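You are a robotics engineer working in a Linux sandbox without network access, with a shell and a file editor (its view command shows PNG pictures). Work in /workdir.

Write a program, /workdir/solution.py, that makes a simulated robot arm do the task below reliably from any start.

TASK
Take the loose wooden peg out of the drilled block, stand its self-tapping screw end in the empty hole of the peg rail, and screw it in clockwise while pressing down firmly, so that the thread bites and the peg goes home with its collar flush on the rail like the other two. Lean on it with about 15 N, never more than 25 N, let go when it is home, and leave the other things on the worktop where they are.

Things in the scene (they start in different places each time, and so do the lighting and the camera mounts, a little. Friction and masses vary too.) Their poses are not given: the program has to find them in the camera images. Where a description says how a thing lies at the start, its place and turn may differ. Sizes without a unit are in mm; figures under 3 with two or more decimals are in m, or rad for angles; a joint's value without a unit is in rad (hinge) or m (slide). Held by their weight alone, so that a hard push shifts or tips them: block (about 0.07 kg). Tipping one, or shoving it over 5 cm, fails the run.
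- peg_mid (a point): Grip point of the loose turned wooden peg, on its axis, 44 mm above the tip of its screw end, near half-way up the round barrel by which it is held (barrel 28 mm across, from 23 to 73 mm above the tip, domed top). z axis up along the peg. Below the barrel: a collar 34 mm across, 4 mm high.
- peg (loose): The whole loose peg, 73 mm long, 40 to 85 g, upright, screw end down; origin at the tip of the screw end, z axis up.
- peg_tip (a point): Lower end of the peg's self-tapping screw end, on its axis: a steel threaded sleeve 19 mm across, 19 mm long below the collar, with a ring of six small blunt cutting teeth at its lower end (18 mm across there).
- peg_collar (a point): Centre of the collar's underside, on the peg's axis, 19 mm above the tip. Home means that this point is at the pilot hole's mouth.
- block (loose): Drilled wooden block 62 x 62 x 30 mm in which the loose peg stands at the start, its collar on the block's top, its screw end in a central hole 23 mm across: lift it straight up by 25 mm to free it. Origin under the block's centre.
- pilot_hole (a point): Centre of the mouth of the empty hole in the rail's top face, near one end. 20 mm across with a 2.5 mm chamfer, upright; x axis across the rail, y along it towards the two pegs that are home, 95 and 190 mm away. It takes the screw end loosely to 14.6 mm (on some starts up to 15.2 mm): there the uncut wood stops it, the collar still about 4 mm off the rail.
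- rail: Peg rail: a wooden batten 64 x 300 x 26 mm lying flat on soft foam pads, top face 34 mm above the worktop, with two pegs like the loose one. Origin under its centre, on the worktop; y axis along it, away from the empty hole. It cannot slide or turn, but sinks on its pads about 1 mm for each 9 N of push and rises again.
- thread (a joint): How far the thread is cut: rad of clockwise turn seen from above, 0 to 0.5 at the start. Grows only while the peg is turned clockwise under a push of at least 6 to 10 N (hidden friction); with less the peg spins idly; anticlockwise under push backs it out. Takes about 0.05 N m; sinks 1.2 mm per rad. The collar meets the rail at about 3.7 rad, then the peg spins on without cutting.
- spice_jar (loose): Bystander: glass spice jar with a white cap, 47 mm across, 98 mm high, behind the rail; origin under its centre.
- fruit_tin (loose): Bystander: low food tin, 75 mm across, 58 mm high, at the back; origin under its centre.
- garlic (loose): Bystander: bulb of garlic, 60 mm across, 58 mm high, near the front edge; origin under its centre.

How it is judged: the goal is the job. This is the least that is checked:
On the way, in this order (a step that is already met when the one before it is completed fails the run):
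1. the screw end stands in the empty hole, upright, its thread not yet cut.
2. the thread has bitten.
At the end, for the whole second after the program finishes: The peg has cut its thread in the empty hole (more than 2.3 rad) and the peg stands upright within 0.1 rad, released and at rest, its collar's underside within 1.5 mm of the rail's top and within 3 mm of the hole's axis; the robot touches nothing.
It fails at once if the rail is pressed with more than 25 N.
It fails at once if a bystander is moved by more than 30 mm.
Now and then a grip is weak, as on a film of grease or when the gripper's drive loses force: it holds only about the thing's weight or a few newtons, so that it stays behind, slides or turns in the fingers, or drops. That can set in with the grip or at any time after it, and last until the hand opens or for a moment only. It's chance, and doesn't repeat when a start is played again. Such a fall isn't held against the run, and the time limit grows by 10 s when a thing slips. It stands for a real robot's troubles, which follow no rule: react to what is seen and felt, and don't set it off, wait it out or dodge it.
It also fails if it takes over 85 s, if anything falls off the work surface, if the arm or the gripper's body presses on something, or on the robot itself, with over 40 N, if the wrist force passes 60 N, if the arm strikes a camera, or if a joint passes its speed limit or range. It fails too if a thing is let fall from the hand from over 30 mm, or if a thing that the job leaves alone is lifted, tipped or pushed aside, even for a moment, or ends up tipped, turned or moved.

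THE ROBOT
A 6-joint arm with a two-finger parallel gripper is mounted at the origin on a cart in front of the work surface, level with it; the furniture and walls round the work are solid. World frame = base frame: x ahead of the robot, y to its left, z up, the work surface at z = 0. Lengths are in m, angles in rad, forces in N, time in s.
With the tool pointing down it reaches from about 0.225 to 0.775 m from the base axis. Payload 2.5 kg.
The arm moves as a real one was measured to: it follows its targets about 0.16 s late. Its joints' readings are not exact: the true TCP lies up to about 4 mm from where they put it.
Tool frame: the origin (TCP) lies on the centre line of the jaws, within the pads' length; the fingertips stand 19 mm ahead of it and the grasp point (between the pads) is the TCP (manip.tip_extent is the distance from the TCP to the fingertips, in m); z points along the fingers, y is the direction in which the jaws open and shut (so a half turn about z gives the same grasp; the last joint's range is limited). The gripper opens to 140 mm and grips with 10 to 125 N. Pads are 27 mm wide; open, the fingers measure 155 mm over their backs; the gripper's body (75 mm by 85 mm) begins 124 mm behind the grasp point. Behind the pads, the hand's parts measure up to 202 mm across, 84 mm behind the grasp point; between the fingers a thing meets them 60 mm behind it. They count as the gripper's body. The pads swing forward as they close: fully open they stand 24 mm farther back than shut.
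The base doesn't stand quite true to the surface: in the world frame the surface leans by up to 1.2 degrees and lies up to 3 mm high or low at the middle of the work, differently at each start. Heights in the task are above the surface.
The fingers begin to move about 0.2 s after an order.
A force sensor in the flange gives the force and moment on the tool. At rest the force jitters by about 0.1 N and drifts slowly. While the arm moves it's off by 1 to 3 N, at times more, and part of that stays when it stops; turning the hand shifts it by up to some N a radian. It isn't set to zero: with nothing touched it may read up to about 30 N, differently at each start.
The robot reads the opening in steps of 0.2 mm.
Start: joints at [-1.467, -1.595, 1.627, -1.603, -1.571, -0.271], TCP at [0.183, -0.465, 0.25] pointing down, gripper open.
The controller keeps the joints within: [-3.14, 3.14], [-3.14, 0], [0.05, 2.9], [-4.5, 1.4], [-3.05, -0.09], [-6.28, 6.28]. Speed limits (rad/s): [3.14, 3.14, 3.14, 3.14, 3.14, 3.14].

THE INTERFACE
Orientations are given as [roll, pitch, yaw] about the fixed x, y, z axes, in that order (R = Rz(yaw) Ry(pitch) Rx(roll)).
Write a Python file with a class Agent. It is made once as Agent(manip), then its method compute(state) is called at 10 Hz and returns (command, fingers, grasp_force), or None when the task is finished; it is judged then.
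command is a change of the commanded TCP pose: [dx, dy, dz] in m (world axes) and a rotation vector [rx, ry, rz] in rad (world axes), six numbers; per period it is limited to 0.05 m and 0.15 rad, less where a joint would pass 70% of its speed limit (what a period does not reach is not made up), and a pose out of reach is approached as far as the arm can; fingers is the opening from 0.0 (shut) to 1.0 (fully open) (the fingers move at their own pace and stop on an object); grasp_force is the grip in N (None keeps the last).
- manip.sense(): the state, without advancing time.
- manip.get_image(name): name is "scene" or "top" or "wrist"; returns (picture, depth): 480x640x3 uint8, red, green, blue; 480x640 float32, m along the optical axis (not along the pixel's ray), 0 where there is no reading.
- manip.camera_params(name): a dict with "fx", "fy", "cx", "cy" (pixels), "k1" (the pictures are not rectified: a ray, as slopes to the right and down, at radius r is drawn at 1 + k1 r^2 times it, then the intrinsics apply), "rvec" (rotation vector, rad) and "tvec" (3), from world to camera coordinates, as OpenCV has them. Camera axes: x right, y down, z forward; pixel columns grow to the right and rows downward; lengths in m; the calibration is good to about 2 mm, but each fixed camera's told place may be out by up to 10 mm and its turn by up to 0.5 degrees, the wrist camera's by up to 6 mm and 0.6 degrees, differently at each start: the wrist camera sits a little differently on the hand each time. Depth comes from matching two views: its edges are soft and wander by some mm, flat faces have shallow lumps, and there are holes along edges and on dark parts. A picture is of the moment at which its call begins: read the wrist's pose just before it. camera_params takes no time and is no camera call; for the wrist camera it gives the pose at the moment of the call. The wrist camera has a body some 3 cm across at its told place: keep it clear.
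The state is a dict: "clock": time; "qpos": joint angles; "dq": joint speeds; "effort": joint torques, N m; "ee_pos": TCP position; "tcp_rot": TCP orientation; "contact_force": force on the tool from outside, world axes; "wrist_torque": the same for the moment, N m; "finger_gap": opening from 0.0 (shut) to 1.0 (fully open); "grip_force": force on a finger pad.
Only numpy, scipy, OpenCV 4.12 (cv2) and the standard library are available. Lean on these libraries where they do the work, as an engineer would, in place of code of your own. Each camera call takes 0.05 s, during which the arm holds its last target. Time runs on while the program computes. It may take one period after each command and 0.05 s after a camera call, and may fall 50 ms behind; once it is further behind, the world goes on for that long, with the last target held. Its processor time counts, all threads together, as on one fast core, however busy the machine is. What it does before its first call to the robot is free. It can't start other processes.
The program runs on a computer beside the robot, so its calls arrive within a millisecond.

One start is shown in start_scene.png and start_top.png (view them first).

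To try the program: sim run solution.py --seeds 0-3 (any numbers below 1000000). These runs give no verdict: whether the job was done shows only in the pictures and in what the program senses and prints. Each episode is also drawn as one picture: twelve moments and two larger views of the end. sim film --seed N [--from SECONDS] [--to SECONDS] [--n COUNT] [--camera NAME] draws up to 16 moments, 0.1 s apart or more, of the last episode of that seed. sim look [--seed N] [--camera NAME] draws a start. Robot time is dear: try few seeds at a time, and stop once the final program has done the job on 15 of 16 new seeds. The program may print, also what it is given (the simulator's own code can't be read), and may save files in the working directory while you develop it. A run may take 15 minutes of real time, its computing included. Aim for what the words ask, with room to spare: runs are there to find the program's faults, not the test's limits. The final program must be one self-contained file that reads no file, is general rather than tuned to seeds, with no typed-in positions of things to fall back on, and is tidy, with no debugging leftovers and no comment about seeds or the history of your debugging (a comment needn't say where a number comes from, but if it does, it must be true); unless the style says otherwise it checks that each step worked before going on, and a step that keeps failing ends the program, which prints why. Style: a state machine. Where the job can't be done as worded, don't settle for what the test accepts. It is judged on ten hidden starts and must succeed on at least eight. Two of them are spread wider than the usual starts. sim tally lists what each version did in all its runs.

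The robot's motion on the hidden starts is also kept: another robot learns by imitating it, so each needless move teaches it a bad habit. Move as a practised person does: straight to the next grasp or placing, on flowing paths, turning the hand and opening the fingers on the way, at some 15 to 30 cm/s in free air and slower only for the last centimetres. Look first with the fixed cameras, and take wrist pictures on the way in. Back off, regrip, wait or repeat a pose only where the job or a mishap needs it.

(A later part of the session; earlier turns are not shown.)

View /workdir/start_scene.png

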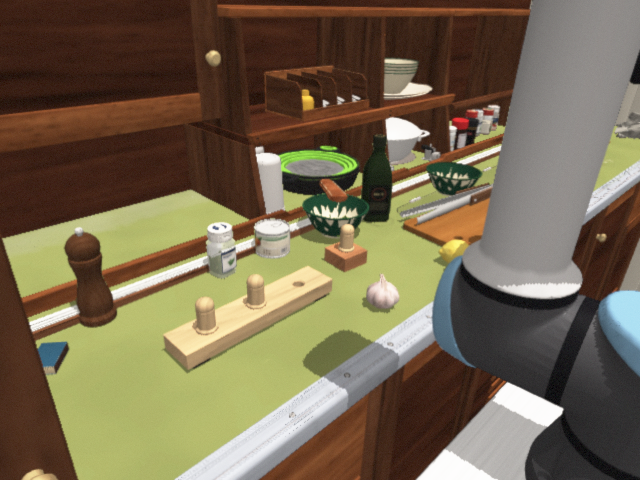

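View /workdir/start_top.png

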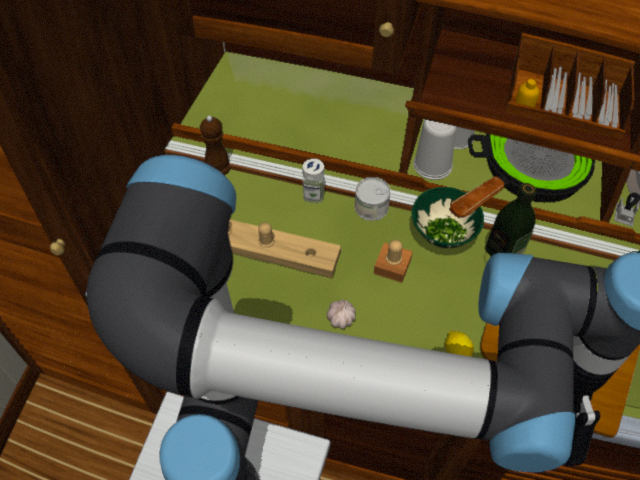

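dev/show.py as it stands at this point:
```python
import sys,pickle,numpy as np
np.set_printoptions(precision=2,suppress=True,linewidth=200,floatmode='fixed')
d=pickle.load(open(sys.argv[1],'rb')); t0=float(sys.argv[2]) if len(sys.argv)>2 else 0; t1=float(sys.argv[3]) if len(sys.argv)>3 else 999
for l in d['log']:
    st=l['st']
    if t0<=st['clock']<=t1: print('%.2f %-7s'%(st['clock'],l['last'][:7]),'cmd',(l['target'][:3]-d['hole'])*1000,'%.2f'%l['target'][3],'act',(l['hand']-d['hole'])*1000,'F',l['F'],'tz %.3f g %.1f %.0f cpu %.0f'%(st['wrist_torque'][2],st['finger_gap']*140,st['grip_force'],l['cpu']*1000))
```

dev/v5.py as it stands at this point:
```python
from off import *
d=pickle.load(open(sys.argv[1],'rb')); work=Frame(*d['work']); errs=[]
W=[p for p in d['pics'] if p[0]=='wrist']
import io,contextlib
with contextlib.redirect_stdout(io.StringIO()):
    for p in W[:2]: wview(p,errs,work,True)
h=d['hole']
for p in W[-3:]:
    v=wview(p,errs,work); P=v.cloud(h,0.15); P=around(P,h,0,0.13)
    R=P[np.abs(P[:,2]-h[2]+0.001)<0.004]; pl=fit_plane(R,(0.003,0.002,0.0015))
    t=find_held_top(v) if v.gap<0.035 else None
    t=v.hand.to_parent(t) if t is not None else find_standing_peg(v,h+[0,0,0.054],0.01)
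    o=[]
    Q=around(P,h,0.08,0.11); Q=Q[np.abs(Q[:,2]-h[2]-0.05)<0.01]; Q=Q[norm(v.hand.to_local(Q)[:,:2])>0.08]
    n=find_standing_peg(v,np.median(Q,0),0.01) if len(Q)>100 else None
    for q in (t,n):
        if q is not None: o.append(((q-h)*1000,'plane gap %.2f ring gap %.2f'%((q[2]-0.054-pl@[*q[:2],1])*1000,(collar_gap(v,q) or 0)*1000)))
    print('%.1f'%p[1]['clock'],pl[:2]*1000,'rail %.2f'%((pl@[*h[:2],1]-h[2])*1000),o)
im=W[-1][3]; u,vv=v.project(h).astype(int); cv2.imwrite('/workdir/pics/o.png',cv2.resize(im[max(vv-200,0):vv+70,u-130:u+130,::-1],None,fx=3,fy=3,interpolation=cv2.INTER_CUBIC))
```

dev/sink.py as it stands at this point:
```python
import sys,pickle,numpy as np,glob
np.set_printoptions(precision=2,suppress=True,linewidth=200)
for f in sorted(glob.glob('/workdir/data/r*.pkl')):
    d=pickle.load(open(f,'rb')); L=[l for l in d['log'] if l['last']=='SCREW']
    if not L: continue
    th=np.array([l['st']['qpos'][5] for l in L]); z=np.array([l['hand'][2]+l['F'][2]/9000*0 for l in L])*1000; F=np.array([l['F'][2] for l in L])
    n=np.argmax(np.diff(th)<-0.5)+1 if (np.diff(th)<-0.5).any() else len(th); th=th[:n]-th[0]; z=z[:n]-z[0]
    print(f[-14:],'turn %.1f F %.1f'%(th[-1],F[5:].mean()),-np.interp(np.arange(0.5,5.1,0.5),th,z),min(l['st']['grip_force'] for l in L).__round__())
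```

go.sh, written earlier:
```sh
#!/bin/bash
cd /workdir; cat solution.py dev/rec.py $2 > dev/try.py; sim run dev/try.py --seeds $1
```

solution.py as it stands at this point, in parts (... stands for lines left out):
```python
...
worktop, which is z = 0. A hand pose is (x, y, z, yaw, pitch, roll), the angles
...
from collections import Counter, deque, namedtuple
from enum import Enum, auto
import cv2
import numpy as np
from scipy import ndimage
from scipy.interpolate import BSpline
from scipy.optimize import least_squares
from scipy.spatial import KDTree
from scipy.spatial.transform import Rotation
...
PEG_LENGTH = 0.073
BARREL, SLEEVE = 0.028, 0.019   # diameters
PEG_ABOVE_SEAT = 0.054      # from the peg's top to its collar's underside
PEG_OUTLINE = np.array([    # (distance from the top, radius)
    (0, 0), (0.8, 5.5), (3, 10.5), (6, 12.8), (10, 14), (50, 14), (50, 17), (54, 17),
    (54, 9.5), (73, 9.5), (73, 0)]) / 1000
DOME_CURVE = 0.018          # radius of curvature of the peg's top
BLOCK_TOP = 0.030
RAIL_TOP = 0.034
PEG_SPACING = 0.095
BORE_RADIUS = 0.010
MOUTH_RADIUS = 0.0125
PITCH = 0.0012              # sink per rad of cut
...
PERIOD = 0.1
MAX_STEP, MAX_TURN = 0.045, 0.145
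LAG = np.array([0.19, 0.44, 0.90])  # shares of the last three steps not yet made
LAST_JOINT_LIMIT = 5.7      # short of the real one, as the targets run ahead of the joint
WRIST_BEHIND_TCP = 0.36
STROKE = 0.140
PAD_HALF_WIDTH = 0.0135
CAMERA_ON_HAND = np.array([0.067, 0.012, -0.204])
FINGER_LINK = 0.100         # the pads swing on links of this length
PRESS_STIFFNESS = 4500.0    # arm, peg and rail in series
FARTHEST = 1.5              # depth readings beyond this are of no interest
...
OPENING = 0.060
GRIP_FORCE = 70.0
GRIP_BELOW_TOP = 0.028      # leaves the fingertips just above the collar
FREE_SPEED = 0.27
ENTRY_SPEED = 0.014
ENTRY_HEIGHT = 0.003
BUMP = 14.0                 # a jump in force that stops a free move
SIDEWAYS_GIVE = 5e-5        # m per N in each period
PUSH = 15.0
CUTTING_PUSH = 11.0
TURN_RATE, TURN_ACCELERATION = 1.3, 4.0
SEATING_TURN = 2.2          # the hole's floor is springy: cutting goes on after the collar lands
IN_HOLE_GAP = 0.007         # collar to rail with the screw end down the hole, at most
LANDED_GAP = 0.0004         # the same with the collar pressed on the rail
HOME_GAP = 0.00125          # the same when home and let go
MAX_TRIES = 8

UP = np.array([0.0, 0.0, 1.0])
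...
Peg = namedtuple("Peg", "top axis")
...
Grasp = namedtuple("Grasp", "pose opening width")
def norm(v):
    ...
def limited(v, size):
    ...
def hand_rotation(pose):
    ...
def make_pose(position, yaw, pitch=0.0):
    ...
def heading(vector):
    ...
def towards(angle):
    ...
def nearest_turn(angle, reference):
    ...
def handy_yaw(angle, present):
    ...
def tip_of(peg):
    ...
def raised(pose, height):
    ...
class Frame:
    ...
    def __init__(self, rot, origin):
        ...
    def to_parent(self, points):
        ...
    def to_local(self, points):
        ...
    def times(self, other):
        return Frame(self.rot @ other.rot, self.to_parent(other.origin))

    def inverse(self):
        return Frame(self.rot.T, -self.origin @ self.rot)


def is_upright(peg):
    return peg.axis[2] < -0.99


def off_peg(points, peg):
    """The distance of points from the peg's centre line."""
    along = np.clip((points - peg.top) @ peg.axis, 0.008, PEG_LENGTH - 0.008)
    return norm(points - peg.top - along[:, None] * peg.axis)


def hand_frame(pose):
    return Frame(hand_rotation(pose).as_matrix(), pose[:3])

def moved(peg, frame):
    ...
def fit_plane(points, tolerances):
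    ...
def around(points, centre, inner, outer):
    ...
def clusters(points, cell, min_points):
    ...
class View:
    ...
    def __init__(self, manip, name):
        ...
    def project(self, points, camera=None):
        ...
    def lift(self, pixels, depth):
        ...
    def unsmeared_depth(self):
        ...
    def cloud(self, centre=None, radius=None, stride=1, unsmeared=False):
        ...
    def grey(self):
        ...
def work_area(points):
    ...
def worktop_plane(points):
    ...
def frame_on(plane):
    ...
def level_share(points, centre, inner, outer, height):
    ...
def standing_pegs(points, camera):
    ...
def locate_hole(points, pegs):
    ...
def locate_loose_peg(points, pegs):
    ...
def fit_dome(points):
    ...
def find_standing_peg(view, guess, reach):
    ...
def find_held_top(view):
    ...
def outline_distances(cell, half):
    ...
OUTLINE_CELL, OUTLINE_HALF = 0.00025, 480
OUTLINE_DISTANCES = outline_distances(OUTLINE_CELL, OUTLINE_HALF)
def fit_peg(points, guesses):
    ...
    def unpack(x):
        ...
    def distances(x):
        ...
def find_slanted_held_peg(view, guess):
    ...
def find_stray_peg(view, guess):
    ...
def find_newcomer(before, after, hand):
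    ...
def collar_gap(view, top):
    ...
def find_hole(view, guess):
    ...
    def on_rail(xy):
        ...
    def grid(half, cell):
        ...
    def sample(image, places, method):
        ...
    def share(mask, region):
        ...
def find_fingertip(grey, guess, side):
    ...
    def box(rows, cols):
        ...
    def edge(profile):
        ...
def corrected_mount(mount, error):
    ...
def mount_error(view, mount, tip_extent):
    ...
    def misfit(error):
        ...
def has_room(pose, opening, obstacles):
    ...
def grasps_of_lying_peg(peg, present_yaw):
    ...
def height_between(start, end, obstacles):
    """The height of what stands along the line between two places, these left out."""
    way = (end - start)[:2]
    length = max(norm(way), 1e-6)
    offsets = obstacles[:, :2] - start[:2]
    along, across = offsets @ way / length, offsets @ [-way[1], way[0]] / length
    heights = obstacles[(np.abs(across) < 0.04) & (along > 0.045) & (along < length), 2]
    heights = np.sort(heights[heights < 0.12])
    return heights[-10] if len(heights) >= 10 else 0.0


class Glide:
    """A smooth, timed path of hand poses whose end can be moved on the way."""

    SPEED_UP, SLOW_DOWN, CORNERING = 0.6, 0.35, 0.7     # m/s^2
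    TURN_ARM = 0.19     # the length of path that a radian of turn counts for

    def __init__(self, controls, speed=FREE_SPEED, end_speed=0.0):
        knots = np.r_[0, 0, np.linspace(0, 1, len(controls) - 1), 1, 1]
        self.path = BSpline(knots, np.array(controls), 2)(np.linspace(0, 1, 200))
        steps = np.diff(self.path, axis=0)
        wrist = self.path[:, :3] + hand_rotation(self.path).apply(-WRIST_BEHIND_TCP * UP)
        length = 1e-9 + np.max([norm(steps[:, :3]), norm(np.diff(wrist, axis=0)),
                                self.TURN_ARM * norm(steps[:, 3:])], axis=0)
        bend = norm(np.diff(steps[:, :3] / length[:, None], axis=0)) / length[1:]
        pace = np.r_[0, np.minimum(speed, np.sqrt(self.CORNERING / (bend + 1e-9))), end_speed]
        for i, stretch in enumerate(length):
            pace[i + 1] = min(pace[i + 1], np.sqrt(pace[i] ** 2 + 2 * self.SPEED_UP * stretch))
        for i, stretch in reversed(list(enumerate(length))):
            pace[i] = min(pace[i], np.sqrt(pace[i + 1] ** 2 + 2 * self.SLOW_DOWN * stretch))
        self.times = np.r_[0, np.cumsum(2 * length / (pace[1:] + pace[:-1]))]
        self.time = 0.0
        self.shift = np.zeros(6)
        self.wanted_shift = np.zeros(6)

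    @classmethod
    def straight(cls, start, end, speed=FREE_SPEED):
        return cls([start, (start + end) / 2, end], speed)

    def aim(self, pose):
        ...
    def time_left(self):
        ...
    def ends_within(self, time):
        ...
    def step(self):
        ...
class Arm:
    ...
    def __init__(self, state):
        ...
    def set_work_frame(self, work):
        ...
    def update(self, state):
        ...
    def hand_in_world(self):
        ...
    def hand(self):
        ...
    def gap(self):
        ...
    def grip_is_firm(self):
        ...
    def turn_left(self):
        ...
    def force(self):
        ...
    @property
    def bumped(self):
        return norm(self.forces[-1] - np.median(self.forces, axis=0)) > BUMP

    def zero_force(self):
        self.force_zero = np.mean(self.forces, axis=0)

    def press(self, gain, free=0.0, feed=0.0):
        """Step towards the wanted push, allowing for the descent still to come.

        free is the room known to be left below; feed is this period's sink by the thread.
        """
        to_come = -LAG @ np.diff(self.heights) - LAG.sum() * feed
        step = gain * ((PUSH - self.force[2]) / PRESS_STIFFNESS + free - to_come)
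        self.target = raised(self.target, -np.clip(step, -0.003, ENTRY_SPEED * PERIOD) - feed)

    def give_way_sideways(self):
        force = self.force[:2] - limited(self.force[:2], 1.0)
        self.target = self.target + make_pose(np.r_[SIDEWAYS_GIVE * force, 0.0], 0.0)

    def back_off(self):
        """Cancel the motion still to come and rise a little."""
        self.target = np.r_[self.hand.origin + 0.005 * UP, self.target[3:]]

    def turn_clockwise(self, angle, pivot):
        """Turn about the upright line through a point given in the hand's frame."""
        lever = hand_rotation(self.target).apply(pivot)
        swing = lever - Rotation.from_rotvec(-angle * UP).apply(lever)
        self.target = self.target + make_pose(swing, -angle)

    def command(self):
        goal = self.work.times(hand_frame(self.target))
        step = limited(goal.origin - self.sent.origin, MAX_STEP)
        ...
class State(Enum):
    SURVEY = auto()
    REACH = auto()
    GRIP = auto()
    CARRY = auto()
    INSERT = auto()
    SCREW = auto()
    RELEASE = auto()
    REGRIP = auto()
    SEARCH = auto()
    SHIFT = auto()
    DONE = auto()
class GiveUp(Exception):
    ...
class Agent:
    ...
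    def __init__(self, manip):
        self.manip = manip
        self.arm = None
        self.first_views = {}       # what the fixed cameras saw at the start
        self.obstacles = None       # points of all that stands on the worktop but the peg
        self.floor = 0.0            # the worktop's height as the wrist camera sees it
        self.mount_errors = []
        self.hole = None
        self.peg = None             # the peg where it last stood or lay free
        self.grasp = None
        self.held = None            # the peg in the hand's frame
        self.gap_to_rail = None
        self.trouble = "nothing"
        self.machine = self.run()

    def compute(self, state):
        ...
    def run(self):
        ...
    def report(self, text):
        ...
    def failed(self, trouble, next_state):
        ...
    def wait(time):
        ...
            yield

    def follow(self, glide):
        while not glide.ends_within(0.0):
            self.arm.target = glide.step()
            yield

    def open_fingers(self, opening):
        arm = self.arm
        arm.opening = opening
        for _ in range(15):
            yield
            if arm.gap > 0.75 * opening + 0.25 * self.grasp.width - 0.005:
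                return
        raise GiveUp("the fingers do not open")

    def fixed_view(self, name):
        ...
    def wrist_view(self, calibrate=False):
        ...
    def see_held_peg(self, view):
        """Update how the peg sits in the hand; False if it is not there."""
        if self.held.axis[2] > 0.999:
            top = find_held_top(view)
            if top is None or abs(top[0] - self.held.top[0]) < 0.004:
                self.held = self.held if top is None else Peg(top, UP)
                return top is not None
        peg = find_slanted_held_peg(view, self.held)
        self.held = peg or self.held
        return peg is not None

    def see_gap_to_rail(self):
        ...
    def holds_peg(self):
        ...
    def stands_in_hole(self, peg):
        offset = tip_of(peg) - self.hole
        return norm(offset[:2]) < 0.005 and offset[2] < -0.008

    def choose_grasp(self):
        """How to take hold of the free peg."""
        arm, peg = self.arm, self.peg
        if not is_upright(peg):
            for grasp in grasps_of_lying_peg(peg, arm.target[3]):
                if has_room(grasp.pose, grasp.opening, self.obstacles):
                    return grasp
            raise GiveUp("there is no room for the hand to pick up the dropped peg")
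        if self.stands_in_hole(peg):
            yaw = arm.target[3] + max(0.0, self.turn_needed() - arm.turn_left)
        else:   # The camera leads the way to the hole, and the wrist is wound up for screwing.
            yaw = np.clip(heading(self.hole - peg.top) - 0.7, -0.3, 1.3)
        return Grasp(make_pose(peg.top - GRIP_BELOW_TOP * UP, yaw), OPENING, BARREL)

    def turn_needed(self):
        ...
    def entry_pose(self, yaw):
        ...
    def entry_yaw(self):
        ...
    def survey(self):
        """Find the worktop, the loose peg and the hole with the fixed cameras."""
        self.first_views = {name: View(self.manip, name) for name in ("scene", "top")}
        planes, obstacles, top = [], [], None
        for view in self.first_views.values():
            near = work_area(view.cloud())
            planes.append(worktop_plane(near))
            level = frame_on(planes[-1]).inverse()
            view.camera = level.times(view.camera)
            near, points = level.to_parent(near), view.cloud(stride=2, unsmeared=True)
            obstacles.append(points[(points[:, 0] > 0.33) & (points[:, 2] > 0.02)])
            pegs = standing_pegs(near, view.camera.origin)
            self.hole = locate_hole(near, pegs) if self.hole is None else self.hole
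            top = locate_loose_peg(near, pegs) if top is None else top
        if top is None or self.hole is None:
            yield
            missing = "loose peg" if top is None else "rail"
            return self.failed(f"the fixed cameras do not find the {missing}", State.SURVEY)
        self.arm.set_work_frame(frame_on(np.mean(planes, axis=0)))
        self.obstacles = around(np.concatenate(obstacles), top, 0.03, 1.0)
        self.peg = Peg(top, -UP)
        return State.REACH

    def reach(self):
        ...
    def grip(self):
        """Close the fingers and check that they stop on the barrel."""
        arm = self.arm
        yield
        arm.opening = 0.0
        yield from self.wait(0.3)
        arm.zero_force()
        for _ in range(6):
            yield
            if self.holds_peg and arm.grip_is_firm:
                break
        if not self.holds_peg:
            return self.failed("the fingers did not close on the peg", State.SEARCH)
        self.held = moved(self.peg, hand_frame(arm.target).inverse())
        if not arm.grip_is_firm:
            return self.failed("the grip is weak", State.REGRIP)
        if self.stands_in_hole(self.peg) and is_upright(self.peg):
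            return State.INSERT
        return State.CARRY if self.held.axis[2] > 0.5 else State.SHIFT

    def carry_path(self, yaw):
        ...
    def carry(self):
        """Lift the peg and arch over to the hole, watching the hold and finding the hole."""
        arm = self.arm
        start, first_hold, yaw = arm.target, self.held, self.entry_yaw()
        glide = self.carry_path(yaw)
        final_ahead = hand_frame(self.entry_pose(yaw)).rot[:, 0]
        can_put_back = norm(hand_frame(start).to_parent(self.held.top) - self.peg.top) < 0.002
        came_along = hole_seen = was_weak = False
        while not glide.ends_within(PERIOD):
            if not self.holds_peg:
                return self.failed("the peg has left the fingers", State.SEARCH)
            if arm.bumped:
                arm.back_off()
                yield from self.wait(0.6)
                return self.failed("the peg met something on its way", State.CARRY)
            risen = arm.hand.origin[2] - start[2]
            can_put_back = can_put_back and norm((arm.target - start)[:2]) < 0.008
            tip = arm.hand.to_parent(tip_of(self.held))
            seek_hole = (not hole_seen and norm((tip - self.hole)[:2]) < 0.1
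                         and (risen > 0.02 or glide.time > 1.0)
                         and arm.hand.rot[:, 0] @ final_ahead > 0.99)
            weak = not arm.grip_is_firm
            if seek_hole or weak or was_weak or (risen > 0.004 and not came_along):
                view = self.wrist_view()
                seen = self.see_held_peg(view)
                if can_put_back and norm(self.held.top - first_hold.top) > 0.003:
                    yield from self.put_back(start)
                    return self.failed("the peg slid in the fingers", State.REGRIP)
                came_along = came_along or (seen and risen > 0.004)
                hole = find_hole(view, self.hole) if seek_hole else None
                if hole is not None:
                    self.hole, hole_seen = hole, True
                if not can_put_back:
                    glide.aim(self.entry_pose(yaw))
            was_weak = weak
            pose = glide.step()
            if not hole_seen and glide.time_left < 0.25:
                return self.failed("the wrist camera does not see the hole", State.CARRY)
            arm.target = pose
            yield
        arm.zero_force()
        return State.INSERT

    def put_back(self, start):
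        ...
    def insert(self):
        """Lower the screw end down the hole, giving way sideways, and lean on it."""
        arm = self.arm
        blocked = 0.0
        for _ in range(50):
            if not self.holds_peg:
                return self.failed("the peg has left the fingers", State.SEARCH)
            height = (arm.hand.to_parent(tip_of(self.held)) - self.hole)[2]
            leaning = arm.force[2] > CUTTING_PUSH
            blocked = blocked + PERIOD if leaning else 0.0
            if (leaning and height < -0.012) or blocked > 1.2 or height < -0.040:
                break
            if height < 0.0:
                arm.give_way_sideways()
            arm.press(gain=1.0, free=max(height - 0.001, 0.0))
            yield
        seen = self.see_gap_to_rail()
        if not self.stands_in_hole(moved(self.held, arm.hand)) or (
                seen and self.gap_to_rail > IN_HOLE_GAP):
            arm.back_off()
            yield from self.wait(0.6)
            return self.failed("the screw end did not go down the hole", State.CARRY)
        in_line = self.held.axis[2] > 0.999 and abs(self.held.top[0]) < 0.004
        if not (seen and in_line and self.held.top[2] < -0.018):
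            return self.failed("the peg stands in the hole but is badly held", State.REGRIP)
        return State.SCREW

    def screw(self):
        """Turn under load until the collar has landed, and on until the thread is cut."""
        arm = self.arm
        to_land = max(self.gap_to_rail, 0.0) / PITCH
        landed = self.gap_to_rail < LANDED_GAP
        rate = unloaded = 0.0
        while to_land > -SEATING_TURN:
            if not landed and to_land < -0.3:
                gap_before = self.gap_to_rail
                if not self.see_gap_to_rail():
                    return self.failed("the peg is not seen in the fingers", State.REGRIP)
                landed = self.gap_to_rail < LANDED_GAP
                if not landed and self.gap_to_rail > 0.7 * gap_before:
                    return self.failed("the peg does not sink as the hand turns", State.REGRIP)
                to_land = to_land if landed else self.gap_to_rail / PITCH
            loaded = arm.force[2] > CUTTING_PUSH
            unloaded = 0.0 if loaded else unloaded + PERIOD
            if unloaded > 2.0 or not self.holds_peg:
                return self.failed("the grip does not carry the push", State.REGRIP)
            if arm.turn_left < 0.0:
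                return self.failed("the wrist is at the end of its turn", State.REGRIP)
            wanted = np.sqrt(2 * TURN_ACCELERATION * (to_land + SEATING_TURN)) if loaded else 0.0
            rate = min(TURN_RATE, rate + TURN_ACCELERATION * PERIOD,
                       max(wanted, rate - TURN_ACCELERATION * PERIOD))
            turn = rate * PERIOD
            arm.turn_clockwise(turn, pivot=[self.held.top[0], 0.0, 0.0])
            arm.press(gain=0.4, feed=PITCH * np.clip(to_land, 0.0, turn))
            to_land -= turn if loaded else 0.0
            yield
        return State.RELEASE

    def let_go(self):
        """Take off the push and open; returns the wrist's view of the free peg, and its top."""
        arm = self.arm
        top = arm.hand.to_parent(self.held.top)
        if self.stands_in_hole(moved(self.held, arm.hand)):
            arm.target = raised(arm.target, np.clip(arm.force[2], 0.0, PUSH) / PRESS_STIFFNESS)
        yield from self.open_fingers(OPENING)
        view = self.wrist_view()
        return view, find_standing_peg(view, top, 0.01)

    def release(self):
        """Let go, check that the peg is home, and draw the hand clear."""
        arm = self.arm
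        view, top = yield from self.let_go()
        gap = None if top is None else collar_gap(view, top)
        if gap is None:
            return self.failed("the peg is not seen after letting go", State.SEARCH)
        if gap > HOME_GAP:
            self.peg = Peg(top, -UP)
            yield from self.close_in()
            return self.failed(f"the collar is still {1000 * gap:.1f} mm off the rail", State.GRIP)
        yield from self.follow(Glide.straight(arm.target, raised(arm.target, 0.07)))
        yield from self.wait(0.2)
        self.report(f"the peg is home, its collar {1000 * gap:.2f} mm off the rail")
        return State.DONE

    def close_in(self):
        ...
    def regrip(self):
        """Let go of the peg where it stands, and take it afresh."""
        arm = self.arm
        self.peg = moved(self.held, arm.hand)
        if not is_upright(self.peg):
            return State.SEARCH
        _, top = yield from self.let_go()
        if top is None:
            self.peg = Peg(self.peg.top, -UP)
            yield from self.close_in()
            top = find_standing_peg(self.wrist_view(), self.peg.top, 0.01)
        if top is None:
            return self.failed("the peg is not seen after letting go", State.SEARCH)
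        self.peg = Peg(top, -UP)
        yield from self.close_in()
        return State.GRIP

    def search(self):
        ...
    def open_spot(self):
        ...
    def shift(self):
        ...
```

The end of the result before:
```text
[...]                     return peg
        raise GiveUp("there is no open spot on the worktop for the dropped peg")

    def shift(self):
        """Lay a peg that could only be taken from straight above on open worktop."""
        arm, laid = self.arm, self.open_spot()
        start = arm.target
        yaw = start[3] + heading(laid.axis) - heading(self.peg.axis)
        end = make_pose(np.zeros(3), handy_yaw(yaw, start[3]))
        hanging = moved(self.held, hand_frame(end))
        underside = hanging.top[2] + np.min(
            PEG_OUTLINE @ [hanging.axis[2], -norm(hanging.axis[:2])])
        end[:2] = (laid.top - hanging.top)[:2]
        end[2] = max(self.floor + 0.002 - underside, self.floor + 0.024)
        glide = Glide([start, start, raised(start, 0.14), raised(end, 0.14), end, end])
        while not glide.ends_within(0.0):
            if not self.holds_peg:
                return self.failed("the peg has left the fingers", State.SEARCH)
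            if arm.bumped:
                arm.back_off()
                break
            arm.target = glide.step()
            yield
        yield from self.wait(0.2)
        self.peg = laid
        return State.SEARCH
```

```bash
cd /workdir; python3 - <<'E'
s=open('solution.py').read()
def sub(a,b):
    global s
    assert s.count(a)==1,(a,s.count(a)); s=s.replace(a,b)
sub('''                arm.give_way_sideways()
''','''                arm.give_way_sideways()
            if height > -0.009 and arm.force[2] > 4.0 and self.held.axis[2] > 0.999:
                # Caught on the chamfer: a little twist backwards lets it slide to the middle.
                arm.turn_clockwise(-0.06, pivot=[self.held.top[0], 0.0, 0.0])
''')
open('solution.py','w').write(s)
E
cd dev; python3 show.py ../data/r218494179.pkl 7.3 12.6 | awk 'NR%2==0'| cut -c1-140; python3 v5.py ../data/r218494179.pkl; rm ../data/r*.pkl; f(){ ./go.sh $1 $2 | awk '/^ +[0-9.]+ s  [A-Z]+$/{printf "%s@%s ",$3,$1;next}{print}'; }; (echo OFF=0.0025; cat paim.py) > _p.py; f 23 dev/_p.py; echo "PUSH=17.5;HOME_GAP=0.003" > _p.py; f 21 dev/_p.py;  echo "TURN_RATE=0.8;HOME_GAP=0.003" > _p.py; f 21 dev/_p.py; python3 sink.py
```

```text
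7.47 SCREW   cmd [-0.17 -0.24 26.58] 1.08 act [ 0.07 -0.15 27.49] F [-4.89  1.07 12.56] tz -0.244 g 25.7 69 cpu 71
7.72 SCREW   cmd [-0.19 -0.23 26.14] 0.88 act [ 0.09 -0.10 27.26] F [-4.13  1.79 13.94] tz -0.185 g 25.7 69 cpu 2
7.92 SCREW   cmd [-0.21 -0.21 25.90] 0.62 act [ 0.14 -0.02 26.94] F [-3.87  3.20 15.81] tz -0.169 g 25.7 70 cpu 0
8.12 SCREW   cmd [-0.22 -0.18 25.60] 0.36 act [ 0.19 -0.00 26.70] F [-4.58  3.83 15.27] tz -0.130 g 25.7 70 cpu 1
8.32 SCREW   cmd [-0.23 -0.15 25.43] 0.10 act [ 0.23 -0.03 26.50] F [-3.03  1.89 16.27] tz -0.073 g 25.7 70 cpu 0
8.53 SCREW   cmd [-0.23 -0.12 25.28] -0.16 act [ 0.26 -0.04 26.30] F [-3.97  2.53 16.88] tz -0.024 g 25.7 70 cpu 1
8.72 SCREW   cmd [-0.22 -0.10 24.90] -0.42 act [ 0.28 -0.05 26.15] F [-3.32  3.23 14.24] tz 0.058 g 25.7 70 cpu 0
8.93 SCREW   cmd [-0.20 -0.07 24.93] -0.68 act [ 0.28 -0.07 25.90] F [-3.24  2.15 17.48] tz 0.098 g 25.7 70 cpu 4
9.12 SCREW   cmd [-0.18 -0.05 24.76] -0.94 act [ 0.24 -0.08 25.78] F [-2.76  2.13 16.73] tz 0.127 g 25.7 70 cpu 0
9.32 SCREW   cmd [-0.16 -0.04 24.71] -1.20 act [ 0.21 -0.08 25.60] F [-3.40  2.34 17.75] tz 0.191 g 25.7 70 cpu 0
9.53 SCREW   cmd [-0.13 -0.03 24.80] -1.46 act [ 0.16 -0.07 25.49] F [-2.46  1.88 16.61] tz 0.238 g 25.7 70 cpu 0
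9.72 SCREW   cmd [-0.09 -0.03 24.63] -1.72 act [ 0.11 -0.06 25.47] F [-3.54  1.81 15.52] tz 0.259 g 25.7 70 cpu 62
9.97 SCREW   cmd [-0.05 -0.04 24.21] -1.98 act [ 0.07 -0.04 25.37] F [-3.64 -0.48 14.75] tz 0.243 g 25.7 70 cpu 0
10.18 SCREW   cmd [-0.02 -0.06 24.20] -2.24 act [ 0.06 -0.03 24.99] F [-5.11 -0.46 17.66] tz 0.225 g 25.7 70 cpu 0
10.38 SCREW   cmd [ 0.01 -0.09 24.12] -2.50 act [ 0.06 -0.00 24.84] F [-5.20  1.17 17.25] tz 0.216 g 25.7 70 cpu 2
10.57 SCREW   cmd [ 0.03 -0.13 24.20] -2.76 act [ 0.06  0.03 24.74] F [-4.65  1.42 15.43] tz 0.168 g 25.7 70 cpu 0
10.78 SCREW   cmd [ 0.04 -0.16 24.40] -3.02 act [ 0.07  0.02 24.77] F [-4.88  0.60 16.36] tz 0.094 g 25.7 70 cpu 75
11.03 SCREW   cmd [ 0.04 -0.19 24.28] -3.28 act [ 0.08  0.01 24.89] F [-5.78  0.95 14.31] tz 0.036 g 25.7 70 cpu 0
11.22 SCREW   cmd [ 0.03 -0.21 24.20] -3.54 act [ 0.09  0.00 24.85] F [-5.41  1.13 14.42] tz -0.021 g 25.7 70 cpu 1
11.43 SCREW   cmd [ 0.02 -0.24 24.17] -3.80 act [ 0.08  0.00 24.76] F [-6.10  0.99 14.51] tz -0.068 g 25.7 70 cpu 0
11.62 SCREW   cmd [-0.00 -0.25 24.05] -4.06 act [ 0.10 -0.01 24.73] F [-6.50  0.66 14.26] tz -0.119 g 25.7 70 cpu 0
11.82 SCREW   cmd [-0.02 -0.27 24.14] -4.32 act [ 0.09 -0.01 24.64] F [-5.59  1.33 15.89] tz -0.176 g 25.7 70 cpu 0
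12.03 SCREW   cmd [-0.05 -0.27 24.12] -4.58 act [ 0.09 -0.01 24.66] F [-6.81  3.43 15.53] tz -0.185 g 25.7 70 cpu 2
12.22 SCREW   cmd [-0.07 -0.27 24.11] -4.77 act [ 0.09 -0.01 24.68] F [-6.33  2.25 14.87] tz -0.191 g 25.7 70 cpu 0
12.43 RELEASE cmd [-0.07 -0.27 27.30] -4.77 act [ 0.04  0.02 24.94] F [-4.10  1.58 12.50] tz -0.210 g 25.7 69 cpu 0
12.6 [ 2.41 -4.83] rail -0.09 [(array([-0.72,  0.39, 55.26]), 'plane gap 1.35 ring gap 1.36'), (array([31.39, 89.98, 53.49]), 'plane gap -0.06 ring gap -0.06')]
16.4 [-8.28 -2.99] rail -1.58 [(array([-0.04,  0.06, 52.77]), 'plane gap 0.34 ring gap 0.35')]
18.8 [ 0.2  -1.59] rail -0.08 [(array([-0.48,  0.43, 55.  ]), 'plane gap 1.08 ring gap 1.10'), (array([31.13, 89.52, 53.83]), 'plane gap 0.05 ring gap 0.05')]
seed 23: ran (14.45 s)
  peaks (forces smoothed over 0.04 s; joint_speed as a share of its limit): {'wrist_N': 16.18, 'joint_speed': 0.41}
  printed:
SURVEY@0.0 REACH@0.0 GRIP@3.0 CARRY@3.5 INSERT@5.3 SCREW@8.0 RELEASE@11.8      13.2 s  the peg is home, its collar 0.83 mm off the rail
    /workdir/data/r218658119.pkl
seed 23 drawn, picture: /workdir/pics/film_62_23.png
1 run
seed 21: ran (14.49 s, 0.09 s of it while the program computed)
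  peaks (forces smoothed over 0.04 s; joint_speed as a share of its limit): {'wrist_N': 19.95, 'joint_speed': 0.41}
  printed:
SURVEY@0.0 REACH@0.0 GRIP@2.9 CARRY@3.4 INSERT@6.1 SCREW@8.1 RELEASE@11.8      13.2 s  the peg is home, its collar 1.02 mm off the rail
    /workdir/data/r218736891.pkl
seed 21 drawn, picture: /workdir/pics/film_63_21.png
1 run
seed 21: ran (24.19 s, 0.09 s of it while the program computed)
  peaks (forces smoothed over 0.04 s; joint_speed as a share of its limit): {'wrist_N': 17.4, 'joint_speed': 0.45}
  printed:
SURVEY@0.0 REACH@0.0 GRIP@2.9 CARRY@3.4 INSERT@5.4 SCREW@7.4      14.1 s  the peg does not sink as the hand turns
REGRIP@14.1 GRIP@17.0 INSERT@17.5 SCREW@17.9 RELEASE@21.5      22.9 s  the peg is home, its collar 1.09 mm off the rail
    /workdir/data/r218842054.pkl
seed 21 drawn, picture: /workdir/pics/film_64_21.png
1 run
r218658119.pkl turn 4.3 F 15.0 [1.09 1.79 2.38 2.97 3.28 3.31 3.4  3.36 3.31 3.31] 69
r218736891.pkl turn 4.2 F 17.6 [1.21 1.84 2.3  2.8  3.05 3.07 3.11 3.17 3.21 3.21] 69
r218842054.pkl turn 5.0 F 15.4 [0.87 1.23 1.5  1.8  1.86 2.11 2.41 2.52 2.68 2.75] 69
```

```bash
cd /workdir; python3 - <<'E'
s=open('solution.py').read()
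def sub(a,b,n=1):
    global s
    assert s.count(a)==n,(a,s.count(a)); s=s.replace(a,b)
def rep(a,b,new):
    global s
    i=s.index(a); j=s.index(b,i); s=s[:i]+new+s[j:]
sub("PUSH = 15.0\nCUTTING_PUSH = 11.0\n","PUSH = 15.0\nFIRM_PUSH = 17.5            # the push may rise to this when the thread cuts slowly\nCUTTING_PUSH = 11.0         # the least push under which the hand turns\n")
rep("    def press(self","    def give_way_sideways",'''    def press(self, least, gain, free=0.0, feed=0.0):
        """Step towards a push between least and FIRM_PUSH, allowing for the arm's lag.

        free is the room known to be left below; feed is this period's sink by the thread.
        """
        lacking = np.clip(self.force[2], least, FIRM_PUSH) - self.force[2]
        to_come = -LAG @ np.diff(self.heights) - LAG.sum() * feed
        step = gain * (lacking / PRESS_STIFFNESS + free - to_come)
        self.target = raised(self.target, -np.clip(step, -0.003, ENTRY_SPEED * PERIOD) - feed)

''')
sub("arm.press(gain=1.0,","arm.press(PUSH, gain=1.0,")
sub("arm.press(gain=0.4,","arm.press(self.push, gain=0.4,")
sub('''        self.gap_to_rail = None
''','''        self.gap_to_rail = None
        self.push = PUSH
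''')
sub('''                if not landed and self.gap_to_rail > 0.7 * gap_before:
                    return self.failed("the peg does not sink as the hand turns", State.REGRIP)
                to_land = to_land if landed else self.gap_to_rail / PITCH
''','''                if self.gap_to_rail > max(0.75 * gap_before, 0.001):
                    return self.failed("the peg does not sink as the hand turns", State.REGRIP)
                if not landed:
                    to_land, self.push = self.gap_to_rail / PITCH, FIRM_PUSH
''')
sub('''            self.peg = Peg(top, -UP)
            yield from self.close_in()
            return self.failed(f"the collar''','''            self.peg, self.push = Peg(top, -UP), FIRM_PUSH
            yield from self.close_in()
            return self.failed(f"the collar''')
sub("np.clip(arm.force[2], 0.0, PUSH) / PRESS_STIFFNESS)","push / PRESS_STIFFNESS)")
sub('''            arm.target = raised(arm.target, push /''','''            push = np.clip(arm.force[2], 0.0, FIRM_PUSH)
            arm.target = raised(arm.target, push /''')
sub("- 0.7, -0.3, 1.3)","- 0.7, 0.4, 1.3)")
sub("norm(offset[:2]) < 0.005 and","norm(offset[:2]) < 0.010 and")
sub('''            can_put_back = can_put_back and norm((arm.target - start)[:2]) < 0.008
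''','''            can_put_back &= risen < 0.04 and norm((arm.target - start)[:2]) < 0.008
''')
sub('''                if not can_put_back:
                    glide.aim(self.entry_pose(yaw))
            was_weak = weak
''','''            was_weak = weak
            if not can_put_back:
                glide.aim(self.entry_pose(yaw))
''')
sub('''    def turn_clockwise(self, angle, pivot):
        """Turn about the upright line through a point given in the hand's frame."""
        lever = hand_rotation(self.target).apply(pivot)
''','''    def turn_clockwise(self, angle, held):
        """Turn about the held peg's axis, which the pads centre in one direction only."""
        lever = hand_rotation(self.target).apply([held.top[0], 0.0, 0.0])
''')
sub(", pivot=[self.held.top[0], 0.0, 0.0])",", self.held)",2)
sub('''    def straight(cls, start, end, speed=FREE_SPEED):
        return cls([start, (start + end) / 2, end], speed)''','''    def straight(cls, start, end):
        return cls([start, (start + end) / 2, end])''')
sub("def __init__(self, controls, speed=FREE_SPEED, end_speed=0.0):","def __init__(self, controls, end_speed=0.0):")
sub('''        pace = np.r_[0, np.minimum(speed, np.sqrt(self.CORNERING / (bend + 1e-9))), end_speed]
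''','''        cruise = np.minimum(FREE_SPEED, np.sqrt(self.CORNERING / (bend + 1e-9)))
        pace = np.r_[0, cruise, end_speed]
''')
sub('''def is_upright(peg):
    return peg.axis[2] < -0.99
''','''def is_upright(peg):
    return peg.axis[2] < -0.99


def is_in_line(held):
    """Whether a held peg points along the fingers."""
    return held.axis[2] > 0.999
''')
sub("        if self.held.axis[2] > 0.999:\n","        if is_in_line(self.held):\n")
sub("arm.force[2] > 4.0 and self.held.axis[2] > 0.999:","arm.force[2] > 4.0 and is_in_line(self.held):")
sub('''        in_line = self.held.axis[2] > 0.999 and abs(self.held.top[0]) < 0.004
        if not (seen and in_line and self.held.top[2] < -0.018):
''','''        well_held = abs(self.held.top[0]) < 0.004 and self.held.top[2] < -0.018
        if not (seen and is_in_line(self.held) and well_held):
''')
sub('''            if top is None or abs(top[0] - self.held.top[0]) < 0.004:
                self.held = self.held if top is None else Peg(top, UP)
                return top is not None
''','''            if top is None:
                return False
            if abs(top[0] - self.held.top[0]) < 0.004:
                self.held = Peg(top, UP)
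                return True
''')
sub('''"""Update how the peg sits in the hand; False if it is not there."""''','''"""Update how the peg sits in the hand; False if it is not seen."""''')
sub("check that they stop on the barrel.","check that they stop firmly on the peg.")
sub('''    def open_fingers(self, opening):
''','''    def open_fingers(self, opening):
        """Order the fingers open and wait until they are well clear of the peg."""
''')
open('solution.py','w').write(s)
E
awk 'length>100{print FILENAME": "FNR}' solution.py; cd dev;  rm ../data/r*.pkl; f(){ ./go.sh $1 $2 | awk '/^ +[0-9.]+ s  [A-Z]+$/{printf "%s@%s ",$3,$1;next}{print}'; }; f 18-21; python3 sink.py; python3 - <<'E'
import pickle,glob,numpy as np
for f in sorted(glob.glob('../data/r*.pkl')):
    d=pickle.load(open(f,'rb')); print(f,np.round([l['F'][2] for l in d['log'] if l['last']=='SCREW'][::2],1))
E
```

```text
seed 18: ran (13.91 s, 0.16 s of it while the program computed)
  peaks (forces smoothed over 0.04 s; joint_speed as a share of its limit): {'wrist_N': 17.23, 'joint_speed': 0.41}
  printed:
SURVEY@0.0 REACH@0.0 GRIP@3.1 CARRY@3.6 INSERT@5.3 SCREW@7.4 RELEASE@11.3      12.6 s  the peg is home, its collar 1.08 mm off the rail
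    /workdir/data/r218985426.pkl
seed 19: ran (14.76 s, 0.51 s of it while the program computed)
  peaks (forces smoothed over 0.04 s; joint_speed as a share of its limit): {'wrist_N': 16.46, 'joint_speed': 0.41}
  printed:
SURVEY@0.0 REACH@0.0 GRIP@3.3 CARRY@3.8 INSERT@5.9 SCREW@8.3 RELEASE@12.1      13.5 s  the peg is home, its collar 0.90 mm off the rail
    /workdir/data/r218990197.pkl
seed 20: ran (15.09 s, 0.29 s of it while the program computed)
  peaks (forces smoothed over 0.04 s; joint_speed as a share of its limit): {'wrist_N': 17.94, 'joint_speed': 0.41}
  printed:
SURVEY@0.0 REACH@0.0 GRIP@3.0 CARRY@3.5 INSERT@6.3 SCREW@8.5 RELEASE@12.4      13.8 s  the peg is home, its collar 1.07 mm off the rail
    /workdir/data/r219031851.pkl
seed 21: ran (14.47 s, 0.07 s of it while the program computed)
  peaks (forces smoothed over 0.04 s; joint_speed as a share of its limit): {'wrist_N': 20.19, 'joint_speed': 0.41}
  printed:
SURVEY@0.0 REACH@0.0 GRIP@2.9 CARRY@3.4 INSERT@5.4 SCREW@7.3 RELEASE@11.8      13.2 s  the peg is home, its collar 1.09 mm off the rail
    /workdir/data/r218983338.pkl
seed 18 drawn, picture: /workdir/pics/film_68_18.png
seed 19 drawn, picture: /workdir/pics/film_68_19.png
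seed 20 drawn, picture: /workdir/pics/film_68_20.png
seed 21 drawn, picture: /workdir/pics/film_68_21.png
4 run
r218983338.pkl turn 5.2 F 17.3 [1.07 1.58 2.11 2.65 2.96 3.33 3.71 3.62 3.61 3.7 ] 69
r218985426.pkl turn 4.5 F 16.2 [1.05 1.72 2.39 2.97 3.5  3.54 3.48 3.5  3.51 3.51] 70
r218990197.pkl turn 4.3 F 15.8 [1.2  1.82 2.44 3.07 3.44 3.48 3.47 3.47 3.47 3.47] 70
r219031851.pkl turn 4.5 F 16.7 [0.88 1.37 2.01 2.64 3.06 3.28 3.35 3.37 3.35 3.35] 22
../data/r218983338.pkl [11.6 13.9 14.8 16.8 15.9 17.  18.  15.6 18.6 18.3 19.6 17.6 17.1 16.4
 19.3 18.7 17.7 17.7 16.8 16.9 17.3 17.1]
../data/r218985426.pkl [12.8 13.7 14.  14.  14.2 15.1 15.2 14.7 16.8 15.5 16.1 17.8 16.2 18.3
 16.6 17.2 17.2 17.3 16.8]
../data/r218990197.pkl [11.6 14.4 15.1 13.8 14.7 14.5 15.  15.5 14.3 15.6 16.1 16.7 15.9 17.
 17.7 17.  17.2 16.3 15.7]
../data/r219031851.pkl [12.3 14.  15.2 15.1 17.9 17.3 17.2 16.7 15.9 18.2 18.1 16.5 14.9 17.
 16.4 17.4 16.3 17.3 17.3]
```

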